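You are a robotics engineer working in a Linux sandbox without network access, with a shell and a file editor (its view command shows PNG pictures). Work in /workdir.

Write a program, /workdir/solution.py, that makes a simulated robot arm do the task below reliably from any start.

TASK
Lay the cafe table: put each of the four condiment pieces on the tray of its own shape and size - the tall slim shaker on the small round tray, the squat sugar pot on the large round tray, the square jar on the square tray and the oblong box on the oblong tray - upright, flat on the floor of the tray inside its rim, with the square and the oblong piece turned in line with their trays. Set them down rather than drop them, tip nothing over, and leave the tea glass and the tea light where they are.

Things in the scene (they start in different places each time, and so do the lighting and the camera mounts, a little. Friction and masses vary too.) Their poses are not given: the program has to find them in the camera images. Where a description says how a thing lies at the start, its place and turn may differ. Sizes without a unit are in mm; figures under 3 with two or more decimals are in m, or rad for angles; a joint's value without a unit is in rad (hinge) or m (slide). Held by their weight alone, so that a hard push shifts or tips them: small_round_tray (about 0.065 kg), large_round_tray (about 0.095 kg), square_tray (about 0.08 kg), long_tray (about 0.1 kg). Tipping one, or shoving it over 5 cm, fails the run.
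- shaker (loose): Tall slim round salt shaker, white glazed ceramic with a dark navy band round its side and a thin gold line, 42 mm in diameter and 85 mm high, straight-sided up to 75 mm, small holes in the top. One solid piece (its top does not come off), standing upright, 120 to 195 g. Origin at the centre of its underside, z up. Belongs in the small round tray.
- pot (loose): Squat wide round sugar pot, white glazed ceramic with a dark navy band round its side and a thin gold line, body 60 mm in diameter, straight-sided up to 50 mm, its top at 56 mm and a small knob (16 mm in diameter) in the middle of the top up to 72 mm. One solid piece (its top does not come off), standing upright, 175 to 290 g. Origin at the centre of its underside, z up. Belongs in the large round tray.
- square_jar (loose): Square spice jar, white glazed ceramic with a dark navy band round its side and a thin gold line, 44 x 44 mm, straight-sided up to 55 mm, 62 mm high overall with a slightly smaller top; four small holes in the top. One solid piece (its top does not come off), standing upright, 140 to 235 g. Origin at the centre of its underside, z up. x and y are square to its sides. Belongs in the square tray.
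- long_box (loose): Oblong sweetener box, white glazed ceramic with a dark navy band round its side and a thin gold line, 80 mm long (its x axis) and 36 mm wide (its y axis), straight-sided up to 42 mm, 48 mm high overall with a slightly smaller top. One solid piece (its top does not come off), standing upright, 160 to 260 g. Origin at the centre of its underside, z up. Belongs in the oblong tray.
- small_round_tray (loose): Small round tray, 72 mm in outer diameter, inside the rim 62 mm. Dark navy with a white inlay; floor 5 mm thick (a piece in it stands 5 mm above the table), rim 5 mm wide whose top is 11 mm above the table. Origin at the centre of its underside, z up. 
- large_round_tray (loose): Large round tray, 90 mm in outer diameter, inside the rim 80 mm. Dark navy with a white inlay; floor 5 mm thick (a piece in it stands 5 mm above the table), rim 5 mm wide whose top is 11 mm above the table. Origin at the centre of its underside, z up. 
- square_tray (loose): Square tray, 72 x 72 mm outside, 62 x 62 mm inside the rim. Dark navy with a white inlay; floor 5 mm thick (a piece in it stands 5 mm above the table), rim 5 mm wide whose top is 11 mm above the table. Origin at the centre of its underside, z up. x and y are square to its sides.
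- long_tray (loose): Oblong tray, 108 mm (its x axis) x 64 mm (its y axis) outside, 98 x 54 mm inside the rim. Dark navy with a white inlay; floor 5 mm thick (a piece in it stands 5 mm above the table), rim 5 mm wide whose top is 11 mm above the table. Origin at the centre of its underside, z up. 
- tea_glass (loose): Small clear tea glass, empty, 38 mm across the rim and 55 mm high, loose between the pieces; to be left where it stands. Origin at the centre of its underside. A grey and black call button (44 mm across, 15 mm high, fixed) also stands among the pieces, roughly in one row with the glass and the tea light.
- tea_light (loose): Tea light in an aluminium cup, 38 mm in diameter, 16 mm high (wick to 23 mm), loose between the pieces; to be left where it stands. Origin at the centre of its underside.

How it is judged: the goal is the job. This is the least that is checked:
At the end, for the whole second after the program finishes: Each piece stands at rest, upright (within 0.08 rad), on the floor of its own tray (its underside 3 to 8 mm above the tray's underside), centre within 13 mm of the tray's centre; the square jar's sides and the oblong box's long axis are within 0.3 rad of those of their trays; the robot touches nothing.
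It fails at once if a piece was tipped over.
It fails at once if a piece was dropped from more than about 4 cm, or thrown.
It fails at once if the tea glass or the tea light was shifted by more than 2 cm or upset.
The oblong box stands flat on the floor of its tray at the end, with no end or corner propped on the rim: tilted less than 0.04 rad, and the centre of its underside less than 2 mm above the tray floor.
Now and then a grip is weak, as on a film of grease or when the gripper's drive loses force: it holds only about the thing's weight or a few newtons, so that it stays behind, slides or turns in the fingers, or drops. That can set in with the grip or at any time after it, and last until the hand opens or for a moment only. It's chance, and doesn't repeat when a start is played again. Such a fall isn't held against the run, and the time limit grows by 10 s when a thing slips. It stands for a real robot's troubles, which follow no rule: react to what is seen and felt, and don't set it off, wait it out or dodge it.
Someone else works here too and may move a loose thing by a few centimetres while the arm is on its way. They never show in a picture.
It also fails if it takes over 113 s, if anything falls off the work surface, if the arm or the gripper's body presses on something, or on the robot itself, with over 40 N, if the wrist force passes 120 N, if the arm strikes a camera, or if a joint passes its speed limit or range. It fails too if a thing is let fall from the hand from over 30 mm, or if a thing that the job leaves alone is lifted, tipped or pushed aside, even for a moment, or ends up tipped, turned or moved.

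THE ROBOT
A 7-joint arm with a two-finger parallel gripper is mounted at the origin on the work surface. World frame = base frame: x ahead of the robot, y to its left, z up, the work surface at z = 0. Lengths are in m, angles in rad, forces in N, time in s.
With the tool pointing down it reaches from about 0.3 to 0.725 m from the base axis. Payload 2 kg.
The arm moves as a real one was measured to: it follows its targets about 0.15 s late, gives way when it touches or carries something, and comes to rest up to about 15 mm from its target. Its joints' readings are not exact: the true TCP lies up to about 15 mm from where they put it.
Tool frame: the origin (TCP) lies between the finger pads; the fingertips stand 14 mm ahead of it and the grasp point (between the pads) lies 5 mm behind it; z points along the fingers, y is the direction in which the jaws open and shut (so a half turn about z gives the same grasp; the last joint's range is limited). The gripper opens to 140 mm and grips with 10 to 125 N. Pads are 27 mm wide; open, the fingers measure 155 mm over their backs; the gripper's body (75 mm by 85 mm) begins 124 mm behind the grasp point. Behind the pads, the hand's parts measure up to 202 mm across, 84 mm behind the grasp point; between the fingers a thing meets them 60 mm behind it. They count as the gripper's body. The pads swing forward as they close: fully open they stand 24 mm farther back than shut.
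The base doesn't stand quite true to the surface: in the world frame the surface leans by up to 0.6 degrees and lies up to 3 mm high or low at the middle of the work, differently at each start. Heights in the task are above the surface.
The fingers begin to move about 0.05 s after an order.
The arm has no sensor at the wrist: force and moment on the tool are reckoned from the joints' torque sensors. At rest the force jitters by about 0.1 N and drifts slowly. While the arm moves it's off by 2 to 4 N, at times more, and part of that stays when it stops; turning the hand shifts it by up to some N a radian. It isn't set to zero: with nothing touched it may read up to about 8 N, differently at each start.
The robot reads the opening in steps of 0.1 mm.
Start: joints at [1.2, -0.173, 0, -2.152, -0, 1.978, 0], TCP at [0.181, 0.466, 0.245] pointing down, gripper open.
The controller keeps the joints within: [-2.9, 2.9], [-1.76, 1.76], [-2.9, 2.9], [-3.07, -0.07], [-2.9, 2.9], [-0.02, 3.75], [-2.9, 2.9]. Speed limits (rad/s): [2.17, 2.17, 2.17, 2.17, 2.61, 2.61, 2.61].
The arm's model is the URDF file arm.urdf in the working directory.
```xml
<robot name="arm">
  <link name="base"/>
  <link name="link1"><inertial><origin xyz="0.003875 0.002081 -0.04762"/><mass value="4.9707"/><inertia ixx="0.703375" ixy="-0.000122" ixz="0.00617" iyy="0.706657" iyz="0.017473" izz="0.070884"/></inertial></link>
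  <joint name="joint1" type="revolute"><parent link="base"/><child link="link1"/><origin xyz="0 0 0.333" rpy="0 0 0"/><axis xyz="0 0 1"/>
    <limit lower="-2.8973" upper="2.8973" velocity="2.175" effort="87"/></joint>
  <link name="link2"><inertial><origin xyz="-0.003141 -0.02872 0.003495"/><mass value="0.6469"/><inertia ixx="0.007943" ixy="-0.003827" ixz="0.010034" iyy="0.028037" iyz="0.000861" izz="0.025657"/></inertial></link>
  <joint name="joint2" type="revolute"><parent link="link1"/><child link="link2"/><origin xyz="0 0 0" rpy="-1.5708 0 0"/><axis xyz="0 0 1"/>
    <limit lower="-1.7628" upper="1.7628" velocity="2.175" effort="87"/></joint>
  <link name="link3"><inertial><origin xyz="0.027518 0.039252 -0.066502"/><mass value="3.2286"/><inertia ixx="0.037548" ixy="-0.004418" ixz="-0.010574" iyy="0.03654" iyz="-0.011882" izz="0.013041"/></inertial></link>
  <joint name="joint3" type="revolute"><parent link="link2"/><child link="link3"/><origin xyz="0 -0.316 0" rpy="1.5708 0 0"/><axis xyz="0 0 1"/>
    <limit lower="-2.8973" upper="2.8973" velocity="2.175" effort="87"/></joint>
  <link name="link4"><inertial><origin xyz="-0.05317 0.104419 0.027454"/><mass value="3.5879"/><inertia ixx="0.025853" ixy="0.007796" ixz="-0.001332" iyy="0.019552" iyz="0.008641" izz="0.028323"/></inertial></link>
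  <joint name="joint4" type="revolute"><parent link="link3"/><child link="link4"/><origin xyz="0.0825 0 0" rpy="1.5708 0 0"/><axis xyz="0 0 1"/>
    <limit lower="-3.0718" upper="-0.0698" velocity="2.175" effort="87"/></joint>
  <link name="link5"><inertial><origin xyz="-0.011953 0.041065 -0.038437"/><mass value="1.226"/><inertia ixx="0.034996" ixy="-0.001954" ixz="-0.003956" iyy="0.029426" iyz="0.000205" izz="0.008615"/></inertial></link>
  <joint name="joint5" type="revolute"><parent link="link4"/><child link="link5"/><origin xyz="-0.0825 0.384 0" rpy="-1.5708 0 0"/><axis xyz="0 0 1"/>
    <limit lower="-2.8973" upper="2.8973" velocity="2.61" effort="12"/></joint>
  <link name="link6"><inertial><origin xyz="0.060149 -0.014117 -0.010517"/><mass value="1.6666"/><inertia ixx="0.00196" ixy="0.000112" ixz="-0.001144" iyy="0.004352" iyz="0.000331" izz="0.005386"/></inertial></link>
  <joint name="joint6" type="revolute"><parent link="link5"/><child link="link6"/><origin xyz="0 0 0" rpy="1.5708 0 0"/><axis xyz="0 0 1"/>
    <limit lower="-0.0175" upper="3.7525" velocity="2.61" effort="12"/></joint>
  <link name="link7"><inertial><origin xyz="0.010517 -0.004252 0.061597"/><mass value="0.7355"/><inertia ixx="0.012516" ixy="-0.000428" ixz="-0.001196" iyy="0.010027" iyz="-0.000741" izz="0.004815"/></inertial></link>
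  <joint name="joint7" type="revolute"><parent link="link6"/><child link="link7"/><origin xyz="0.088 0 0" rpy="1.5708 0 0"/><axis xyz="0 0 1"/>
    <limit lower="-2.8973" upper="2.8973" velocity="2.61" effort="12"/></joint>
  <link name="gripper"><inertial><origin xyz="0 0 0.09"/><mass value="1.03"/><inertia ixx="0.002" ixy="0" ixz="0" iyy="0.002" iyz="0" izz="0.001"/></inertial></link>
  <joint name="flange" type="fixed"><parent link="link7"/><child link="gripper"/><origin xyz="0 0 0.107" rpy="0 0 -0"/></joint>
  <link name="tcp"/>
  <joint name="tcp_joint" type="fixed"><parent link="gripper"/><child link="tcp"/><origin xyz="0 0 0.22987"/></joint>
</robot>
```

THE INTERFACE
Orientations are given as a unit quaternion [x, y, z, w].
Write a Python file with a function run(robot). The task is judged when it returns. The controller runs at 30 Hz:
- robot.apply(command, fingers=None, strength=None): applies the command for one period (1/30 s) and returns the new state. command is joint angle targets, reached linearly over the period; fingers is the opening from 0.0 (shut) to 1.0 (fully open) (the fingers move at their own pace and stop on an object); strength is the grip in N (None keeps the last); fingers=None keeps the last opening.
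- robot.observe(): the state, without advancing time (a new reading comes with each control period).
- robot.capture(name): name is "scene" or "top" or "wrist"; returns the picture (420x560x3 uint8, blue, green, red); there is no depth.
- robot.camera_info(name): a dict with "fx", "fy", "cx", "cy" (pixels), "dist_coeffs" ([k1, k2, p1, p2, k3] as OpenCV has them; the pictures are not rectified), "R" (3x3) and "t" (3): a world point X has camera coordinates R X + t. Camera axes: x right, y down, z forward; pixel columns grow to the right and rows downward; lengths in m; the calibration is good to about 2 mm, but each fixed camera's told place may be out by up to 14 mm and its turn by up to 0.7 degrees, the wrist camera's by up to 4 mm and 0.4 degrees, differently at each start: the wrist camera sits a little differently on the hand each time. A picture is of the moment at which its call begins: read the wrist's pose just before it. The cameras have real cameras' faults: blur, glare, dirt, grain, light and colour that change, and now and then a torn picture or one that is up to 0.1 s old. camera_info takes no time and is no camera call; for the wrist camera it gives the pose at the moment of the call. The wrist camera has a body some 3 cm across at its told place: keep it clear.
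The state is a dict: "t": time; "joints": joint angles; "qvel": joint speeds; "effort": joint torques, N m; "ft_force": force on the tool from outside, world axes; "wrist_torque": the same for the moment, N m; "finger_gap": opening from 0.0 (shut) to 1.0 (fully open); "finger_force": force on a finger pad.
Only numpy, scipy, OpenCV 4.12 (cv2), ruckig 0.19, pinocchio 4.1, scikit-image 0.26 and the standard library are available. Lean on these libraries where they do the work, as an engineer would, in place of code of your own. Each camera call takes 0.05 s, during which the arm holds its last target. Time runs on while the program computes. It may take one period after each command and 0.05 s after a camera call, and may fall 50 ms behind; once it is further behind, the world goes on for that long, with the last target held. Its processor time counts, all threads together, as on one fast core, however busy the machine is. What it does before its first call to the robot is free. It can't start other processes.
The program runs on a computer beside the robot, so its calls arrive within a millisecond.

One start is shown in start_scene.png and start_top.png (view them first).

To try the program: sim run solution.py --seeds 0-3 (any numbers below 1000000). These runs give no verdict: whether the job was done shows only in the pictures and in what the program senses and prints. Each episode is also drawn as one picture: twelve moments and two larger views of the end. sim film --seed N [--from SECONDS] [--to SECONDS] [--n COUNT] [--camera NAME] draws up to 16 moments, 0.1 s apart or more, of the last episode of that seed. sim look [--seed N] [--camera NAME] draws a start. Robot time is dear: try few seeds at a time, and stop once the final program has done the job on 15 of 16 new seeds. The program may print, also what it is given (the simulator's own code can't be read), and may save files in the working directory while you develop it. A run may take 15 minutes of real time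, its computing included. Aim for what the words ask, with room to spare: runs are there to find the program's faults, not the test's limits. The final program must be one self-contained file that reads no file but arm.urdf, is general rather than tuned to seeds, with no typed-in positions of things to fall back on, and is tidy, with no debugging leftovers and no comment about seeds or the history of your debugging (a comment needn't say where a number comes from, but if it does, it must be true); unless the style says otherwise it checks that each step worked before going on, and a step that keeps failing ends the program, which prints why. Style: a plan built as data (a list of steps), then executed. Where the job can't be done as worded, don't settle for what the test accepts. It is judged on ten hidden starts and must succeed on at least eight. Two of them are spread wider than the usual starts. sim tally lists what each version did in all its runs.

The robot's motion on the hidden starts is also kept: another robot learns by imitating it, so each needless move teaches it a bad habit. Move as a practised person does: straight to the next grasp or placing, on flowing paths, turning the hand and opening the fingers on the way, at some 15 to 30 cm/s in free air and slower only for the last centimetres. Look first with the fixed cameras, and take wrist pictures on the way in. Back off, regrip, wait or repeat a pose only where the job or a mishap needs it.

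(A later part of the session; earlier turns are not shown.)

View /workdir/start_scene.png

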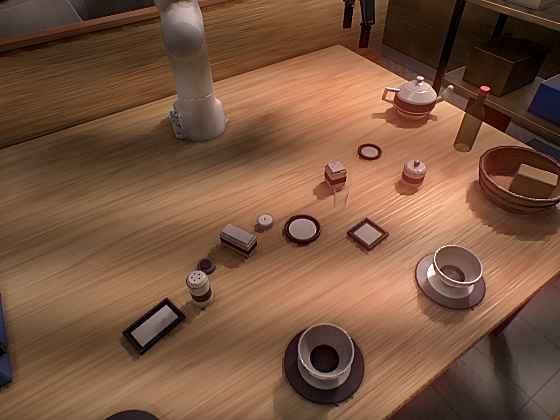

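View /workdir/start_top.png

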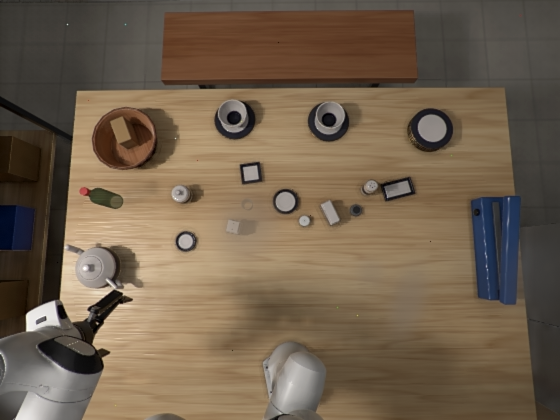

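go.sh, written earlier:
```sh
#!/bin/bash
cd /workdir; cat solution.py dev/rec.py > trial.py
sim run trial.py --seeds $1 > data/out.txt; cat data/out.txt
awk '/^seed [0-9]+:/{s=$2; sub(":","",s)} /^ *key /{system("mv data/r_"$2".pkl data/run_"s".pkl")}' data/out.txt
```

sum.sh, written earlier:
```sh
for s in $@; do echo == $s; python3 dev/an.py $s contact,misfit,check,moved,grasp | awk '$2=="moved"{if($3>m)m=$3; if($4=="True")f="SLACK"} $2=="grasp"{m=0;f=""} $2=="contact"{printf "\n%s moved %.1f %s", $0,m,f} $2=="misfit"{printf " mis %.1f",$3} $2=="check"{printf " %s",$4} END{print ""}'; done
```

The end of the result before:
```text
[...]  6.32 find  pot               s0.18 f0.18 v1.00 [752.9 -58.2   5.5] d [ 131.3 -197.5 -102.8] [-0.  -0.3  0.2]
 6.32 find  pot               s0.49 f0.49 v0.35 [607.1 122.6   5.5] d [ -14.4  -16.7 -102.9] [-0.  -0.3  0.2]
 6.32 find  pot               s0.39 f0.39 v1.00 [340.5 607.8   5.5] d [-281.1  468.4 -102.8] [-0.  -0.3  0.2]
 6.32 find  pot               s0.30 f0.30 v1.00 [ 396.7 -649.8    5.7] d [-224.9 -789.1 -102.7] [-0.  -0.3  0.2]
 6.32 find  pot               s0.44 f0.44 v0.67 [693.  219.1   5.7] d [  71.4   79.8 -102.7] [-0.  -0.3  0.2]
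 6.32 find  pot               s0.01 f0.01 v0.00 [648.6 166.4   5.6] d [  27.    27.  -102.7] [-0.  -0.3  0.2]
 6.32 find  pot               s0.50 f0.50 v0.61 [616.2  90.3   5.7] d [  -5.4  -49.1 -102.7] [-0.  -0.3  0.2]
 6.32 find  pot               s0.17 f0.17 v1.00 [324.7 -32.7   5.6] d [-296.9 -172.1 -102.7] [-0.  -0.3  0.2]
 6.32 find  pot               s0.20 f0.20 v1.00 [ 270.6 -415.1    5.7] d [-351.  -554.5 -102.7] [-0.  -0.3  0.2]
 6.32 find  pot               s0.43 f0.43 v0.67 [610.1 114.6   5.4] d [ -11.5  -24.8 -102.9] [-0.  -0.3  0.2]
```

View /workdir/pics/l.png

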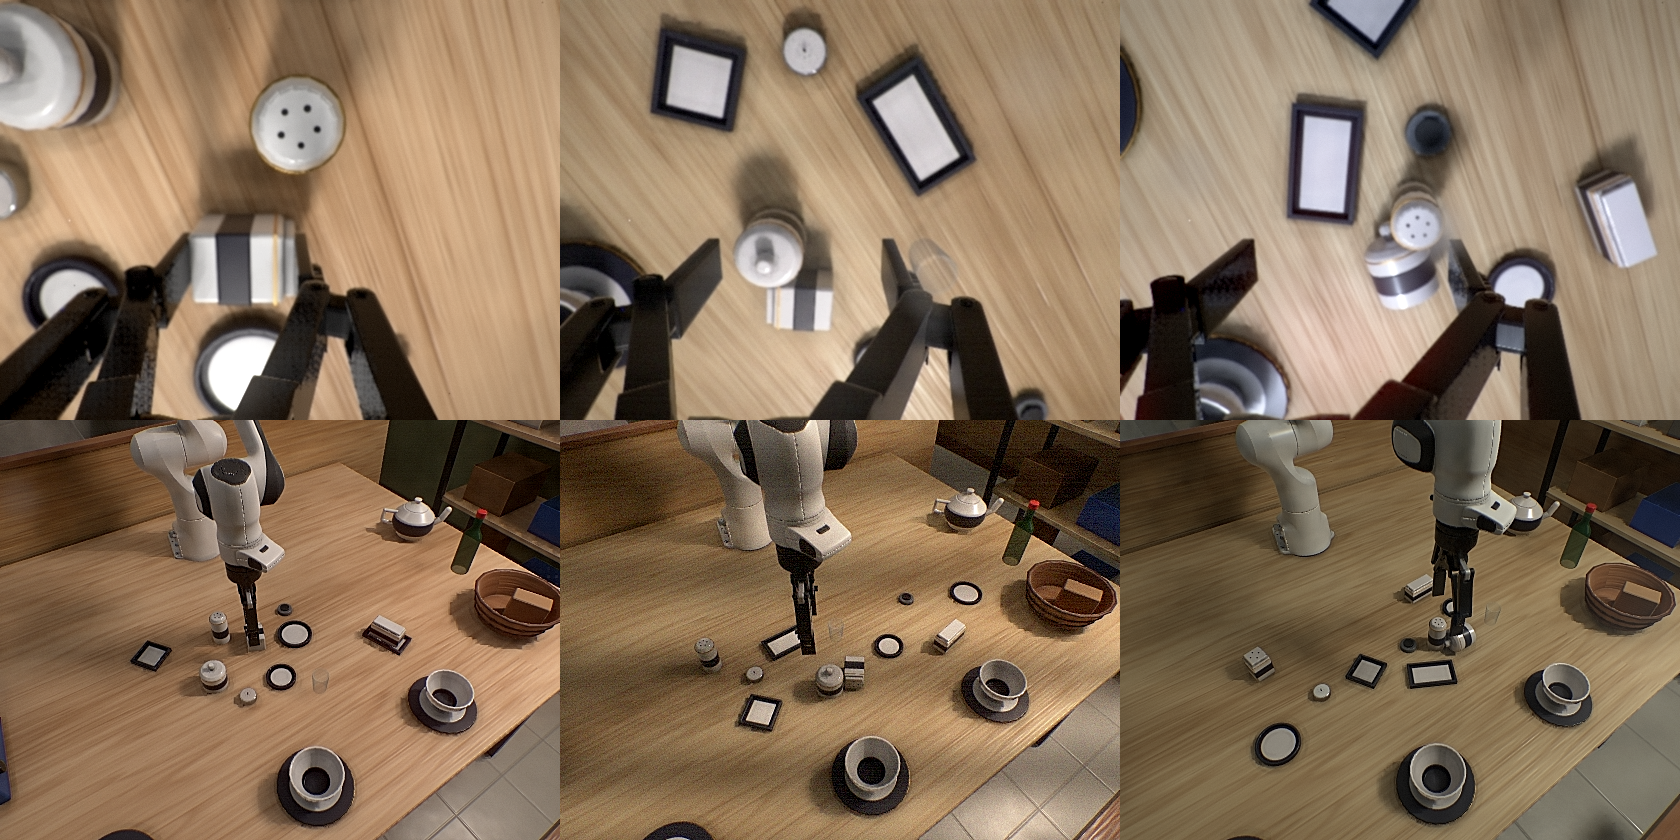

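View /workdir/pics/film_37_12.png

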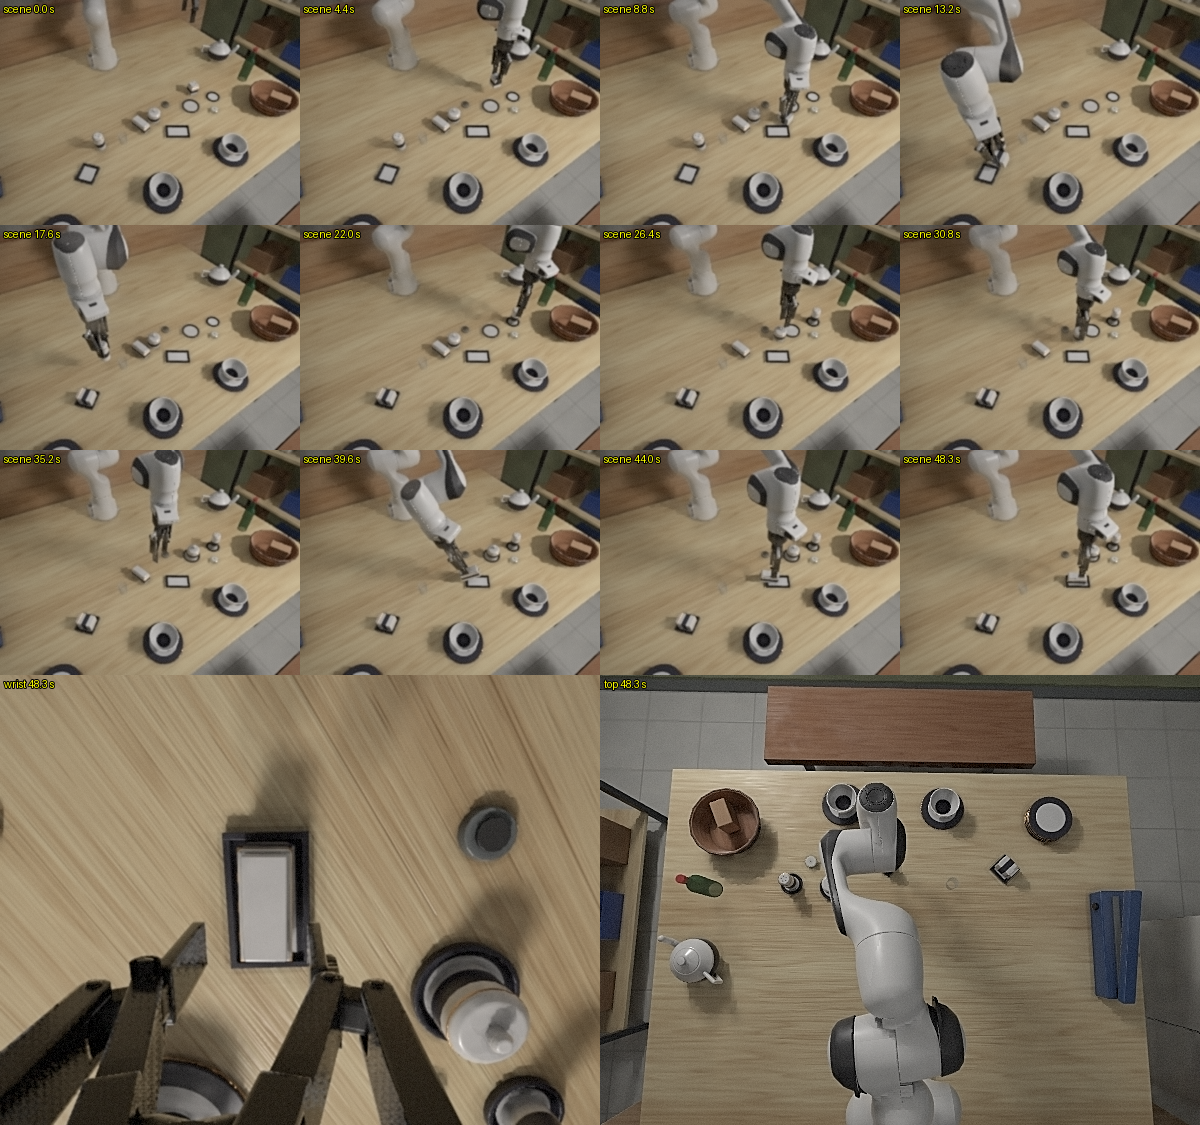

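```bash
cd /workdir; python3 - <<'E'
import sys; sys.path.insert(0,'dev'); from ed import Ed
e=Ed()
e.rep("        self.tint = cv2.log(blue / red)\n","        self.tint, self.lightness = cv2.log(blue / red), green\n")
e.rep("def standing(",'''def shows_lid(shape, pose, view):
    """Whether the top is plain white. A piece on its side shows its navy band there instead."""
    points = np.vstack([shape.ring(shape.top, shape.width * share)[0] for share in (0.13, 0.25, 0.4)])
    u, v = np.clip(np.round(view.project(transform(pose, points))), 0, np.array(view.clear.shape[::-1]) - 1).astype(int).T
    values = view.lightness[v, u][view.clear[v, u] > 0]
    dbg('lid', np.mean(values < 0.55 * np.percentile(values, 85)) if len(values) else -1)
    return len(values) > 0 and np.mean(values < 0.55 * np.percentile(values, 85)) < 0.2


def standing(''')
e.save()
e=Ed('dev/rec.py'); e.rep("_pk.dump((r.log,r.pics,_DBG),open(f'/workdir/data/r_{k}.pkl','wb'))","""P=r.pics[:6]+r.pics[6:][-125:] if len(r.pics)>131 else r.pics
    P=[(n,s,c,cv2.imencode('.jpg',im,[1,98,cv2.IMWRITE_JPEG_SAMPLING_FACTOR,cv2.IMWRITE_JPEG_SAMPLING_FACTOR_444])[1]) for n,s,c,im in r.pics]
    class _J:
        def __init__(s,b): s.b=b
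        def __reduce__(s): return cv2.imdecode,(s.b,1)
    _pk.dump((r.log,[(n,s,c,_J(b)) for n,s,c,b in P],_DBG),open(f'/workdir/data/r_{k}.pkl','wb'))"""); e.save()
E
cat > dev/lid.py <<'E'
import sys,pickle; sys.path.insert(0,'.'); sys.path.insert(0,'dev')
import solution as S; from solution import *
from kin import fk
for seed in sys.argv[1:]:
    log,pics,D=pickle.load(open(f'data/run_{seed}.pkl','rb')); o=[]
    for d in D:
        if d[0]=='check' or d[0]=='find' and d[3]>.6 or d[0]=='inspect' and d[2] in TRAY_OF and d[3]>.6:
            C=[p for p in pics if abs(p[1]['t']-d[1])<.3]; n,s,c,im=min(C,key=lambda p:np.abs(np.c_[p[2]['R'],p[2]['t']]-d[7][:3]).sum()+abs(p[1]['t']-d[1])*.3)
            v=View(im,c); v.extrinsic=pin.SE3(d[7]); p,R=fk(s['joints']); v=v.without([b@R.T+p for b in finger_bodies(s['finger_gap']*.14)],3)
            S.dbg=lambda k,x:o.append(f'{d[0][0]}{n[0]}:{d[2][:3]} {x:.2f}'); shows_lid(SHAPES[d[2]],pin.SE3(d[4]),v)
    print(seed,*o)
E
python3 dev/lid.py 0 1 2 3 4 5 6 7 8 9 10 11 13 14 15
```

```text
0 cw:lon 0.11 cw:sha 0.00 cw:pot 0.00 cw:squ 0.00 is:sha 0.03 is:pot 0.12 is:squ 0.00
1 cw:lon 0.00 cw:sha 0.00 cw:squ 0.01 cw:pot 0.17 is:sha 0.05 is:pot 0.06 is:squ 0.03 is:lon 0.00
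2 cw:sha 0.00 cw:pot 0.00 cw:squ 0.00 cw:lon 0.12 is:sha 0.00
3 cw:squ 0.00 cw:sha 0.00 cw:lon 0.11 cw:pot 0.00 is:sha 0.03 is:pot 0.08 is:squ 0.00 is:lon 0.00
4 cw:lon 0.00 cw:pot 0.00 cw:sha 0.00 cw:squ 0.02 is:sha 0.01 is:pot 0.07 is:squ 0.01 is:lon 0.00
5 cw:lon 0.32 cw:pot 0.34 cw:sha 0.07 cw:squ 0.01 is:sha 0.03 is:pot 0.06 is:squ -1.00 is:lon 0.00
6 cw:squ 0.03 cw:pot 0.06 cw:sha 0.03 cw:lon 0.00 cw:lon 0.00 cw:lon 0.00 is:sha 0.11 is:pot 0.14 is:squ 0.03
7 cw:lon 0.00 cw:squ 0.01 cw:sha 0.00 cw:pot 0.01 is:sha 0.06 is:pot 0.04 is:squ 0.03 is:lon 0.00
8 cw:pot 0.00 cw:squ 0.02 cw:sha 0.00 cw:lon 0.00 is:sha 0.02 is:pot 0.15 is:squ 0.02 is:lon 0.00
9 cw:lon 0.00 cw:pot 0.09 cw:sha 0.00 cw:squ 0.00 is:sha 0.03 is:pot 0.17 is:squ 0.00 is:lon 0.00
10 cw:squ 0.02 cw:pot 0.00 cw:lon 0.00 cw:sha 0.00 is:sha 0.04 is:pot 0.21 is:squ 0.02 is:lon 0.00
11 cw:pot 0.00 cw:squ 0.02 cw:sha 0.00 cw:lon 0.00 is:sha 0.08 is:pot 0.06 is:squ 0.03 is:lon 0.00
13 fw:lon 0.00 fs:lon 0.00 fs:lon 0.00 cw:lon 0.24 cw:lon 0.23 fw:squ 0.00 ft:squ 0.59 ft:squ 0.00 fs:squ 0.12 fw:squ 0.58 fw:squ 0.60 fw:squ 0.64 fw:squ 0.60 fw:squ 0.62 fw:squ 0.62
14 fw:squ 0.54 fw:squ 0.57 fw:squ 0.55 fw:squ 0.54
15
```

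```bash
cd /workdir && cat -n solution.py | sed -n 1,560p
```

```bash
cd /workdir && cat -n solution.py | sed -n 560,1200p
```

```bash
cd /workdir && cat dev/rec.py dev/go.sh dev/sum.sh dev/ed.py; ls; sim tally
```

```text
     1	"""Lays the cafe table: each condiment piece goes on the tray of its own shape and size.
     2	
     3	The fixed cameras give a map of the table, from which a list of pick and place steps is
     4	planned. While the steps run, wrist pictures keep the map and the piece in the hand up to
     5	date, and the force on the tool tells when a piece stands on its tray.
     6	"""
     7	import itertools
     8	import os
     9	from collections import Counter, deque
    10	from dataclasses import dataclass
    11	from functools import cache
    12	
    13	import cv2
    14	import numpy as np
    15	import pinocchio as pin
    16	import ruckig
    17	from scipy.optimize import least_squares
    18	from skimage.feature import peak_local_max
    19	
    20	cv2.setNumThreads(1)
    21	norm = np.linalg.norm
    22	MM = 1e-3
    23	UP = np.array([0.0, 0.0, 1.0])
    24	
    25	
    26	class Mishap(Exception):
    27	    """A step did not work out. remedy lists the steps to take in its place; None repeats it."""
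    28	
    29	    def __init__(self, reason, remedy=None):
    30	        super().__init__(reason)
    31	        self.remedy = remedy
    32	
    33	
    34	# ------------------------------------------------------------------ the things
    35	
    36	
    37	@dataclass(frozen=True)
    38	class Shape:
    39	    """An upright prism, round or rectangular, with a slightly smaller top."""
    40	    kind: str
    41	    round: bool
    42	    length: float
    43	    width: float
    44	    side: float          # height of the straight side
    45	    top: float           # height of the flat top
    46	    height: float        # overall height
    47	    inset: float = 0.0   # how much smaller the top is on each side
    48	    gold: float = 0.0    # height of the gold line's upper edge
    49	
    50	    @property
    51	    def period(self):
    52	        """The turn after which it looks the same; 0 if any turn will do."""
    53	        return 0.0 if self.round else np.pi / 2 if self.length == self.width else np.pi
    54	
    55	    @cache
    56	    def ring(self, z, inset=0.0, count=40):
    57	        """Points along the outline at height z, and their outward normals."""
    58	        hx, hy = self.length / 2 - inset, self.width / 2 - inset
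    59	        if self.round:
    60	            angles = np.arange(count) * 2 * np.pi / count
    61	            normals = np.c_[np.cos(angles), np.sin(angles), np.zeros(count)]
    62	            return normals * hx + z * UP, normals
    63	        corners = np.array([[hx, -hy, z], [hx, hy, z], [-hx, hy, z], [-hx, -hy, z]])
    64	        points, normals = [], []
    65	        for a, b in zip(corners, np.roll(corners, -1, axis=0)):
    66	            along, n = (b - a) / norm(b - a), round(count * norm(b - a) / (4 * (hx + hy)))
    67	            points.append(np.linspace(a + MM * along, b - MM * along, n))
    68	            normals.append(np.tile(np.cross(along, UP), (n, 1)))
    69	        return np.vstack(points), np.vstack(normals)
    70	
    71	    def body(self, pose):
    72	        """Points whose convex hull is the thing at this pose."""
    73	        rings = self.ring(0.0), self.ring(self.side), self.ring(self.top, self.inset)
    74	        return transform(pose, np.vstack([r[0] for r in rings] + [self.height * UP]))
    75	
    76	
    77	def shape_mm(kind, is_round, *sizes):
    78	    return Shape(kind, is_round, *(size * MM for size in sizes))
    79	
    80	
    81	SHAPES = {
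    82	    "shaker": shape_mm("piece", True, 42, 42, 75, 85, 85, 6, 75),
    83	    "pot": shape_mm("piece", True, 60, 60, 50, 56, 72, 6, 47.5),
    84	    "square_jar": shape_mm("piece", False, 44, 44, 55, 62, 62, 3, 51),
    85	    "long_box": shape_mm("piece", False, 80, 36, 42, 48, 48, 3, 39),
    86	    "small_round_tray": shape_mm("tray", True, 72, 72, 11, 11, 11, 0.5),
    87	    "large_round_tray": shape_mm("tray", True, 90, 90, 11, 11, 11, 0.5),
    88	    "square_tray": shape_mm("tray", False, 72, 72, 11, 11, 11),
    89	    "long_tray": shape_mm("tray", False, 108, 64, 11, 11, 11),
    90	    # The tea light and the call button are not told apart: one outline covers either.
    91	    "low_thing_1": shape_mm("low", True, 41, 41, 14, 14, 23),
    92	    "low_thing_2": shape_mm("low", True, 41, 41, 14, 14, 23),
    93	    "tea_glass": shape_mm("glass", True, 38, 38, 55, 55, 55),
    94	}
    95	TRAY_OF = {"shaker": "small_round_tray", "pot": "large_round_tray",
    96	           "square_jar": "square_tray", "long_box": "long_tray"}
    97	TRAY_FLOOR, RIM_WIDTH = 5 * MM, 5 * MM
    98	INLAY_INSET = 10 * MM     # from a tray's outer edge to its white inlay
    99	BAND = (0.29, 0.64)       # the navy band's edges, as shares of a piece's straight side
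   100	
   101	
   102	def names_of(kind):
   103	    return [name for name, shape in SHAPES.items() if shape.kind == kind]
   104	
   105	
   106	def upright(x, y, z=0.0, yaw=0.0):
   107	    return pin.SE3(pin.exp3(yaw * UP), np.array([x, y, z], float))
   108	
   109	
   110	def yaw_of(pose):
   111	    return np.arctan2(pose.rotation[1, 0], pose.rotation[0, 0])
   112	
   113	
   114	def transform(pose, points):
   115	    return points @ pose.rotation.T + pose.translation
   116	
   117	
   118	def apart(a, b):
   119	    """The level distance between two poses."""
   120	    return norm((a.translation - b.translation)[:2])
   121	
   122	
   123	def distance_to(shape, pose, points):
   124	    """Level distance from points to a thing's outline; negative inside."""
   125	    if abs(pose.rotation[2, 2]) < 0.9:
   126	        return norm(points - pose.act(shape.height / 2 * UP)[:2], axis=-1) - np.hypot(shape.height, shape.length) / 2
   127	    local = (points - pose.translation[:2]) @ pose.rotation[:2, :2]
   128	    if shape.round:
   129	        return norm(local, axis=-1) - shape.length / 2
   130	    over = np.abs(local) - [shape.length / 2, shape.width / 2]
   131	    return norm(np.maximum(over, 0), axis=-1) + np.minimum(over.max(axis=-1), 0)
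   132	
   133	
   134	def wrap(angle, period):
   135	    return (angle + period / 2) % period - period / 2 if period else 0.0
   136	
   137	
   138	# ------------------------------------------------------------------ pictures
   139	
   140	TINT, WHITE, LIGHT = range(3)
   141	
   142	
   143	@cache
   144	def rectify_maps(K, distortion, size):
   145	    K = np.reshape(K, (3, 3))
   146	    return cv2.initUndistortRectifyMap(K, np.array(distortion), None, K, size, cv2.CV_16SC2)
   147	
   148	
   149	class View:
   150	    """A rectified picture, kept as the slopes of three channels: tint (blue over red, which sets
   151	    every thing apart from the wood and its shadows), white (tint where it is not dark) and lightness."""
   152	
   153	    def __init__(self, image, info):
   154	        self.K = np.array([[info["fx"], 0, info["cx"]], [0, info["fy"], info["cy"]], [0, 0, 1]])
   155	        self.extrinsic = pin.SE3(np.array(info["R"]), np.array(info["t"]))
   156	        self.rows, columns = image.shape[:2]
   157	        maps = rectify_maps(tuple(self.K.ravel()), tuple(info["dist_coeffs"]), (columns, self.rows))
   158	        image = cv2.remap(image, *maps, cv2.INTER_LINEAR, borderMode=cv2.BORDER_REPLICATE).astype(np.float32)
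   159	        mean = float(image[::8, ::8].mean())
   160	        blue, green, red = cv2.split(image + 0.15 * mean)
   161	        self.tint, self.lightness = cv2.log(blue / red), green
   162	        wood = float(np.median(self.tint[::6, ::6]))
   163	        self.contrast = float(np.clip(-wood, 0.15, 0.6))
   164	        tint = (self.tint - wood) / self.contrast
   165	        white = np.minimum(tint, 1.1) * np.clip((green / float(np.median(green[::6, ::6])) - 0.28) / 0.27, 0, 1)
   166	        channels = np.vstack([tint / 0.07, white / 0.07, green / (0.05 * mean)])   # in units of a weak edge
   167	        channels = cv2.GaussianBlur(channels, (7, 7), 1.1)
   168	        gx, gy = cv2.Sobel(channels, -1, 1, 0, scale=0.19), cv2.Sobel(channels, -1, 0, 1, scale=0.19)
   169	        size = cv2.sqrt(gx * gx + gy * gy + 1)
   170	        self.slopes, self.directions = cv2.merge([gx, gy]), cv2.merge([gx / size, gy / size])
   171	        self.clear = np.pad(np.ones((self.rows - 6, columns - 6), np.uint8), 3)
   172	
   173	    @property
   174	    def eye(self):
   175	        return self.extrinsic.inverse().translation
   176	
   177	    def project(self, points):
   178	        h = transform(self.extrinsic, points) @ self.K.T
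   179	        return h[..., :2] / np.maximum(h[..., 2:], 0.01)
   180	
   181	    def on_plane(self, pixels, z):
   182	        rays = np.c_[pixels, np.ones(len(pixels))] @ np.linalg.inv(self.K).T @ self.extrinsic.rotation
   183	        return self.eye + rays * (z - self.eye[2]) / rays[:, 2:]
   184	
   185	    def without(self, bodies, margin=2):
   186	        """This view with the parts covered by some convex bodies left out of account."""
   187	        view = object.__new__(View)
   188	        vars(view).update(vars(self), clear=self.clear.copy())
   189	        for points in bodies:
   190	            hull = cv2.convexHull(np.round(self.project(points)).astype(np.int32))
   191	            cv2.fillConvexPoly(view.clear, hull, 0)
   192	            cv2.polylines(view.clear, [hull], True, 0, 2 * margin)
   193	        return view
   194	
   195	    def sample(self, field, pixels, channel, normals):
   196	        """A field along each edge's normal at pixels[edge, k], and whether it can be seen there."""
   197	        u, v = pixels[..., 0].astype(np.float32), pixels[..., 1].astype(np.float32)
   198	        seen = cv2.remap(self.clear, u, v, cv2.INTER_NEAREST)
   199	        g = cv2.remap(field, u, v + (channel * self.rows).astype(np.float32)[:, None], cv2.INTER_LINEAR)
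   200	        normals = normals.astype(np.float32)
   201	        return (g[..., 0] * normals[:, :1] + g[..., 1] * normals[:, 1:]) * seen, seen
   202	
   203	    def blobs(self, z, count):
   204	        """The most marked places within the arm's reach at which something differs from the wood."""
   205	        scale = self.eye[2] / -self.extrinsic.rotation[2, 2] / self.K[0, 0] / (6 * MM)
   206	        tint, clear = (cv2.resize(a, None, fx=scale, fy=scale, interpolation=cv2.INTER_AREA)
   207	                       for a in (self.tint, self.clear.astype(np.float32)))
   208	        wood = (cv2.medianBlur(np.uint8(np.clip(tint * 150 + 200, 0, 255)), 33) - 200.0) / 150
   209	        spots = cv2.GaussianBlur(np.clip((tint - wood) / self.contrast, 0, 0.5) * clear, (0, 0), 2.7)
   210	        peaks = peak_local_max(spots, min_distance=3, threshold_abs=0.01)
   211	        x, y, _ = self.on_plane((peaks[:, ::-1] + 0.5) / scale - 0.5, z).T
   212	        return np.c_[x, y][(np.abs(np.hypot(x, y) - 0.52) < 0.26) & (x > np.abs(y) / 2)][:count]
   213	
   214	
   215	def model_edges(shape, pose, view):
   216	    """The edges that a thing shows at this pose: points in its own frame, the direction in
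   217	    the picture in which the channel rises there, that channel, and a weight."""
   218	    parts = []
   219	
   220	    def project(points):
   221	        return view.project(transform(pose, points))
   222	
   223	    def add(points, tangents, sign, channel, weight):
   224	        normals = sign * tangents[:, ::-1] * [1, -1] / (norm(tangents, axis=1, keepdims=True) + 1e-9)
   225	        parts.append((points, normals, np.full(len(points), channel), np.ones(len(points)) * weight))
   226	
   227	    def silhouette(rings, sign, channel, weight=1.0, below=np.inf, count=44):
   228	        points = np.vstack([r[0] for r in rings])
   229	        pixels = project(points)
   230	        order = cv2.convexHull(pixels.astype(np.float32), returnPoints=False).ravel()
   231	        order = np.r_[order, order[0]]
   232	        steps = np.diff(pixels[order], axis=0)
   233	        along = np.r_[0, np.cumsum(norm(steps, axis=1))]
   234	        at = (np.arange(count) + 0.5) * along[-1] / count
   235	        i = np.searchsorted(along, at) - 1
   236	        share = ((at - along[i]) / (along[i + 1] - along[i]))[:, None]
   237	        points = points[order[i]] * (1 - share) + points[order[i + 1]] * share
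   238	        keep = points[:, 2] < below
   239	        add(points[keep], steps[i][keep], sign, channel, weight)
   240	
   241	    def line(points, normals, sign, weight=1.0):
   242	        add(points, project(points + MM * normals[:, [1, 0, 2]] * [1, -1, 0]) - project(points), sign, LIGHT, weight)
   243	
   244	    foot, shoulder, top = shape.ring(0.0), shape.ring(shape.side), shape.ring(shape.top, shape.inset)
   245	    if shape.kind == "tray":
   246	        silhouette([shape.ring(z, shape.inset) for z in (0.0, shape.side)], 1, LIGHT)
   247	        line(*shape.ring(TRAY_FLOOR, INLAY_INSET), -1)
   248	    elif shape.kind == "piece":
   249	        # The glazed sides mirror the table when seen at a grazing angle, and count for little then.
   250	        eye = pose.actInv(view.eye)
   251	        slant = norm(eye[:2]) / norm(eye)
   252	        silhouette([shape.ring(shape.gold, 0.3 * MM), shape.ring(shape.side, 0.3 * MM), top], -1, WHITE)
   253	        if slant > 0.5:
   254	            silhouette([foot, shoulder, top], -1, TINT, min(3 * (slant - 0.5), 0.6), below=shape.gold - 3 * MM)
   255	        for share, sign in zip(BAND, (1, -1)):
   256	            points, normals = shape.ring(share * shape.side)
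   257	            facing = np.sum((eye - points) * normals, axis=1) / norm(eye - points, axis=1)
   258	            keep = facing > 0.15
   259	            line(points[keep], normals[keep], sign, np.minimum((facing[keep] - 0.15) / 0.35, 1))
   260	    else:
   261	        silhouette([shape.ring(0.0, 4 * MM) if shape.kind == "glass" else foot, top], -1, TINT)
   262	    return [np.concatenate(column) for column in zip(*parts)]
   263	
   264	
   265	def turned(pose, turns):
   266	    return [pin.SE3(pin.exp3(turn * UP) @ pose.rotation, pose.translation) for turn in turns]
   267	
   268	
   269	def all_turns(shape, pose):
   270	    """The pose, turned about the vertical in all the ways that look different."""
   271	    return turned(pose, np.linspace(0, shape.period, max(round(shape.period / 0.27), 1), endpoint=False))
   272	
   273	
   274	def search(shape, poses, views, reach, step=2 * MM):
   275	    """The best match among level shifts of some poses: (score up to 1, pose)."""
   276	    ticks = np.arange(-round(reach / step), round(reach / step) + 1) * step
   277	    shifts = np.stack(np.meshgrid(ticks, ticks, [0.0]), axis=-1).reshape(-1, 3)
   278	    best = -1.0, poses[0]
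   279	    for pose in poses:
   280	        centre, score = pose.act(0.8 * shape.side * UP), 0.0
   281	        for view in views:
   282	            points, normals, channel, weight = model_edges(shape, pose, view)
   283	            moves = (view.project(centre + shifts) - view.project(centre)).astype(np.float32)
< truncated lines 284-303 >
... for as well."""
   304	    prior, pivot = pose, shape.side * UP
   305	    stiffness = 1 / np.square(np.r_[spread, 0.4, 1.0])
   306	    for reach in reaches:
   307	        error = np.r_[pose.act(pivot) - prior.act(pivot), pin.log3(pose.rotation @ prior.rotation.T), 0, 0]
   308	        H, b = np.diag(stiffness), -error * stiffness
   309	        visible = total = 0.0
   310	        for view in views:
   311	            points, normals, channel, weight = model_edges(shape, pose, view)
   312	            points = transform(pose, points)
   313	            pixels = view.project(points)
   314	            offsets = np.arange(-reach - 1, reach + 2.0)
   315	            slope, seen = view.sample(view.slopes, pixels[:, None] + normals[:, None] * offsets[:, None], channel, normals)
   316	            k = np.argmax(slope[:, 1:-1], axis=1) + 1
   317	            left, peak, right = (slope[np.arange(len(k)), k + d] for d in (-1, 0, 1))
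   318	            miss = offsets[k] + np.clip(0.5 * (right - left) / np.maximum(2 * peak - left - right, 1e-6), -1, 1)
   319	            seen = seen.all(axis=1)
   320	            strength = seen * (peak >= np.maximum(left, right)) * np.clip(peak - 0.3, 0, 1)
   321	            w = weight * strength / (1 + (2 * miss / reach) ** 2) / 2
   322	            rate = np.stack([np.sum((view.project(points + 1e-4 * e) - pixels) * normals, axis=1) / 1e-4
   323	                             for e in np.eye(3)], axis=1)
   324	            J = np.c_[rate, np.cross(points - pose.act(pivot), rate), channel != LIGHT, channel == LIGHT]
   325	            H += J.T @ (J * w[:, None])
   326	            b += J.T @ (w * miss)
   327	            visible, total = visible + weight @ seen, total + weight.sum()
   328	        step = np.linalg.solve(H, b)
   329	        rotation = pin.exp3(step[3:6]) @ pose.rotation
   330	        pose = pin.SE3(rotation, pose.act(pivot) + step[:3] - rotation @ pivot)
   331	    return Fit(pose, search(shape, [pose], views, 0.0)[0], visible / total)
   332	
   333	
   334	def locate(shape, guesses, view, spread, reach, step=2 * MM):
   335	    """The better of two fits: from the first guess as it is, and from a search round all of them."""
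   336	    starts = guesses[0], search(shape, guesses, [view], reach, step)[1]
   337	    return max((refine(shape, start, [view], spread) for start in starts), key=lambda fit: fit.score)
   338	
   339	
   340	def shows_lid(shape, pose, view):
   341	    """Whether the top is plain white. A piece on its side shows its navy band there instead."""
   342	    points = np.vstack([shape.ring(shape.top, shape.width * share)[0] for share in (0.13, 0.25, 0.4)])
   343	    u, v = np.clip(np.round(view.project(transform(pose, points))), 0, np.array(view.clear.shape[::-1]) - 1).astype(int).T
   344	    values = view.lightness[v, u][view.clear[v, u] > 0]
   345	    dbg('lid', np.mean(values < 0.55 * np.percentile(values, 85)) if len(values) else -1)
   346	    return len(values) > 0 and np.mean(values < 0.55 * np.percentile(values, 85)) < 0.2
   347	
   348	
   349	def standing(shape, rise=0.1 * MM):
   350	    """The spread for a thing that stands on the table."""
   351	    return [0.03, 0.03, rise, 1e-4, 1e-4, 1.0 if shape.period else 1e-4]
   352	
   353	
   354	# ------------------------------------------------------------------ the first look
   355	
   356	
   357	def fixed_views(robot, count):
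   358	    """The top and scene views, each the median of some pictures."""
   359	    return [View(np.median([robot.capture(name) for _ in range(count)], axis=0).astype(np.uint8),
   360	                 robot.camera_info(name)) for name in ("top", "scene")]
   361	
   362	
   363	def assign(names, places, views, least_score):
   364	    """Finds each thing at one of the places, such that together they match best."""
   365	    options = []
   366	    for name in names:
   367	        shape = SHAPES[name]
   368	        matches = [search(shape, all_turns(shape, upright(*place)), views, 18 * MM, 3 * MM) for place in places]
   369	        options.append(sorted((m for m in matches if m[0] > least_score), key=lambda m: -m[0])[:5])
   370	    choices = [choice for choice in itertools.product(*options)
   371	               if all(apart(a[1], b[1]) > 0.04 for a, b in itertools.combinations(choice, 2))]
   372	    best = max(choices, key=lambda choice: sum(score for score, _ in choice), default=())
   373	    return {name: refine(SHAPES[name], pose, views, standing(SHAPES[name]), (3, 2, 2)).pose
   374	            for name, (_, pose) in zip(names, best)}
   375	
   376	
   377	def register(views, sightings):
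   378	    """Corrects the fixed cameras' told poses so that they agree about where the trays are."""
   379	    pixels = [view.project(points) for view, points in zip(views, sightings)]
   380	    told = [view.extrinsic for view in views]
   381	    spread = np.array([7 * MM] * 3 + [0.006] * 3)
   382	
   383	    def residuals(x):
   384	        points = np.pad(x[12:].reshape(-1, 2), [(0, 0), (0, 1)])
   385	        for view, base, change in zip(views, told, x[:12].reshape(2, 6) * spread):
   386	            view.extrinsic = pin.exp6(change) * base
   387	        return np.r_[x[:12], 2 * np.ravel([view.project(points) - p for view, p in zip(views, pixels)])]
   388	
   389	    start = np.r_[np.zeros(12), sightings[0][:, :2].ravel()]
   390	    residuals(least_squares(residuals, start, loss="soft_l1", f_scale=2.0, x_scale="jac", max_nfev=20).x)
   391	
   392	
   393	def survey(views):
   394	    """The poses of everything on the table, from the two fixed views, which it registers."""
   395	    def match(name, pose, views, reach):
   396	        shape = SHAPES[name]
   397	        return refine(shape, search(shape, [pose], views, reach, 3 * MM)[1], views, standing(shape), (3, 2, 2)).pose
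   398	
   399	    top, scene = views
   400	    trays = assign(names_of("tray"), top.blobs(TRAY_FLOOR, 14), [top], 0.5)
   401	    if not trays:
   402	        raise Mishap("the four trays were not all seen")
   403	    register(views, [np.array([pose.translation for pose in trays.values()]),
   404	                     np.array([match(name, pose, [scene], 0.045).translation for name, pose in trays.items()])])
   405	    poses = {name: match(name, pose, views, 0.027) for name, pose in trays.items()}
   406	    for kind, z, count, least_score in (("piece", 0.045, 9, 0.45), ("low", 0.01, 4, 0.55), ("glass", 0.03, 14, 0.38)):
   407	        rest = [view.without([SHAPES[name].body(pose) for name, pose in poses.items()], 1) for view in views]
   408	        places = []
   409	        for place in np.vstack([view.blobs(z, count) for view in rest]):
   410	            room = min(distance_to(SHAPES[name], pose, place) for name, pose in poses.items())
   411	            if (kind == "piece" or 0.012 < room < 0.22) and all(norm(place - other) > 0.015 for other in places):
   412	                places.append(place)
   413	        poses.update(assign(names_of(kind), places, rest, least_score))
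   414	    if not set(TRAY_OF) <= set(poses):
   415	        raise Mishap("the four pieces were not all seen")
   416	    return poses
   417	
   418	
   419	# ------------------------------------------------------------------ the arm
   420	
   421	PERIOD = 1 / 30
   422	CAPTURE_TIME = 0.05
   423	FULL_GAP = 140 * MM
   424	PAD_WIDTH, PAD_THICKNESS, PAD_LENGTH = 27 * MM, 8 * MM, 62 * MM
   425	KNUCKLE = 36 * MM         # how far the linkage behind a pad stands out from the pad's face
   426	GRIP_FORCE = 45.0
   427	SPEED = 0.27
   428	
   429	
   430	def tip_ahead(gap):
   431	    """How far the fingertips stand ahead of the TCP: they swing back as the hand opens."""
   432	    return 14 * MM - 24 * MM * (gap / FULL_GAP) ** 2.5
   433	
   434	
   435	def finger_bodies(gap):
   436	    """Convex bodies, in the tool frame, that cover the two pads and their linkages."""
   437	    tip, face = tip_ahead(gap), gap / 2
   438	    pad = [(face, tip), (face + PAD_THICKNESS, tip), (face, tip - PAD_LENGTH), (face + 14 * MM, tip - PAD_LENGTH)]
   439	    linkage = [(face + 3 * MM, tip - PAD_LENGTH), (face + KNUCKLE, tip - PAD_LENGTH), (0.01, -0.14), (0.065, -0.13)]
   440	    return [np.array([(x, side * y, z) for y, z in outline for x in (-PAD_WIDTH / 2, PAD_WIDTH / 2)])
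   441	            for side in (-1, 1) for outline in (pad, linkage)]
   442	
   443	
   444	def tool_pose(x, y, z, yaw, pitch):
   445	    """The tool pointing down, turned by yaw and then pitched about the jaws' axis."""
   446	    return pin.SE3(pin.rpy.rpyToMatrix(np.pi, pitch, yaw), np.array([x, y, z], float))
   447	
   448	
   449	class Glide:
   450	    """A jerk-limited motion of some coordinates, whose goal may change at any time."""
   451	
   452	    def __init__(self, position, acceleration, speed):
   453	        self.count, self.speed = len(position), speed
   454	        self.planner, self.input = ruckig.Ruckig(self.count), ruckig.InputParameter(self.count)
   455	        self.input.current_position = list(position)
   456	        self.input.max_acceleration, self.input.max_jerk = [acceleration] * self.count, [7 * acceleration] * self.count
   457	        self.input.synchronization = ruckig.Synchronization.Phase
   458	        self.order = self.path = self.elapsed = None
   459	        self.aim(position)
   460	
   461	    def aim(self, goal):
   462	        self.replan(ruckig.ControlInterface.Position, goal, np.zeros(self.count))
   463	
   464	    def run_at(self, velocity):
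   465	        self.replan(ruckig.ControlInterface.Velocity, np.zeros(self.count), velocity)
   466	
   467	    def replan(self, interface, position, velocity):
   468	        order = interface, *(np.round(np.atleast_1d(value), 5).tolist() for value in (position, velocity))
   469	        if order == self.order:
   470	            return
   471	        self.input.control_interface, self.input.target_position, self.input.target_velocity = order
   472	        self.input.max_velocity, path = [self.speed] * self.count, ruckig.Trajectory(self.count)
   473	        try:
   474	            self.planner.calculate(self.input, path)
   475	        except ruckig.RuckigError:    # a numerical corner case: the old path serves until the next order
   476	            return
   477	        self.order, self.path, self.elapsed = order, path, 0.0
   478	
   479	    @property
   480	    def stopping_point(self):
   481	        velocity = np.array(self.input.current_velocity)
   482	        stopping_time = np.abs(velocity).max() / self.input.max_acceleration[0] + 0.15
   483	        return self.input.current_position + velocity * stopping_time / 2
   484	
   485	    def advance(self, dt):
   486	        self.elapsed += dt
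   487	        now = self.input
   488	        now.current_position, now.current_velocity, now.current_acceleration = np.round(self.path.at_time(self.elapsed), 9).tolist()
   489	        return now.current_position
   490	
   491	
   492	class Arm:
   493	    """Steers the tool along a smooth reference (x, y, z, yaw, pitch). The arm's controller
   494	    acts as springs and dampers, at the joints and at the flange: the targets are set ahead by
   495	    most of what inertia, damping and friction hold back, and an integrator removes the rest."""
   496	    JOINT_STIFFNESS, FLANGE_STIFFNESS = np.diag([32, 24, 40, 20, 28, 20, 8]), np.diag([700] * 3 + [20] * 3)
   497	    JOINT_DAMPING, FLANGE_DAMPING = np.diag([4, 6, 5, 5, 3, 2, 1]), np.diag([33] * 3 + [2.4] * 3)
   498	    FRICTION = np.array([1.1, 1.0, 0.0, 0.8, 0.0, 0.8, 0.45])
   499	    FEEDFORWARD, LAG, INTEGRAL_GAIN = 0.72, 0.13, 2.0
   500	
   501	    def __init__(self, robot):
   502	        self.model = pin.buildModelFromUrdf(os.path.join(os.path.dirname(os.path.abspath(__file__)), "arm.urdf"))
   503	        self.data = self.model.createData()
   504	        self.tcp, self.flange = self.model.getFrameId("tcp"), self.model.getFrameId("gripper")
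   505	        self.robot, self.state = robot, robot.observe()
   506	        self.joints = np.array(self.state["joints"])
   507	        self.joint_speeds, self.rub, self.integral = np.zeros((3, 7))
   508	        self.history = deque([np.r_[self.time, self.joints]], maxlen=12)
   509	        self.reference = np.r_[self.pose.translation, yaw_of(self.pose), 0.0]
   510	        x, y, z, yaw, pitch = self.reference
   511	        self.level, self.lift = Glide([x, y], 0.7, SPEED), Glide([z], 0.65, 0.17)
   512	        self.turn, self.tilt = Glide([yaw], 4.0, 1.0), Glide([pitch], 2.0, 0.7)
   513	        self.opening = self.wanted_opening = self.gap
   514	        self.finger_speed = 0.1
   515	        self.pace = 1.0       # slows the reference when a joint nears its speed limit
   516	
   517	    def jacobian(self, joints, frame):
   518	        return pin.computeFrameJacobian(self.model, self.data, joints, frame, pin.LOCAL_WORLD_ALIGNED)
   519	
   520	    def forward(self, joints):
   521	        pin.framesForwardKinematics(self.model, self.data, joints)
   522	        return self.data.oMf[self.tcp].copy()
   523	
   524	    def inverse(self, goal, joints):
   525	        """Newton steps from the given joints, with the third joint kept at zero."""
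   526	        for _ in range(3):
   527	            pose = self.forward(joints)
   528	            error = np.r_[goal.translation - pose.translation, pin.log3(goal.rotation @ pose.rotation.T), -joints[2]]
   529	            J = np.vstack([self.jacobian(joints, self.tcp), np.eye(7)[2]])
   530	            joints = joints + np.linalg.solve(J.T @ J + 1e-4 * np.eye(7), J.T @ error)
   531	        return np.clip(joints, self.model.lowerPositionLimit + 0.1, self.model.upperPositionLimit - 0.1)
   532	
   533	    @property
   534	    def pose(self):
   535	        return self.forward(np.array(self.state["joints"]))
   536	
   537	    @property
   538	    def gap(self):
   539	        return self.state["finger_gap"] * FULL_GAP
   540	
   541	    @property
   542	    def time(self):
   543	        return self.state["t"]
   544	
   545	    def bodies(self):
   546	        """Convex bodies that cover the fingers, the hand and the links, for masking pictures."""
   547	        hand = self.pose
   548	        spine = [self.data.oMi[i].translation for i in (2, 4, 5, 7)] + [hand.act(-0.17 * UP)]
   549	        cube = np.array(list(itertools.product((-0.06, 0.06), repeat=3)))
   550	        return ([np.vstack([a + cube, b + cube]) for a, b in itertools.pairwise(spine)]
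   551	                + [transform(hand, body) for body in finger_bodies(self.gap)])
   552	
   553	    def aim(self, goal):
   554	        """Steers everything but the height to a goal."""
   555	        self.level.aim(goal[:2])
   556	        self.turn.aim(goal[3])
   557	        self.tilt.aim(goal[4])
   558	
   559	    def halt(self):
   560	        """Brings the reference to rest as soon as it can."""
```

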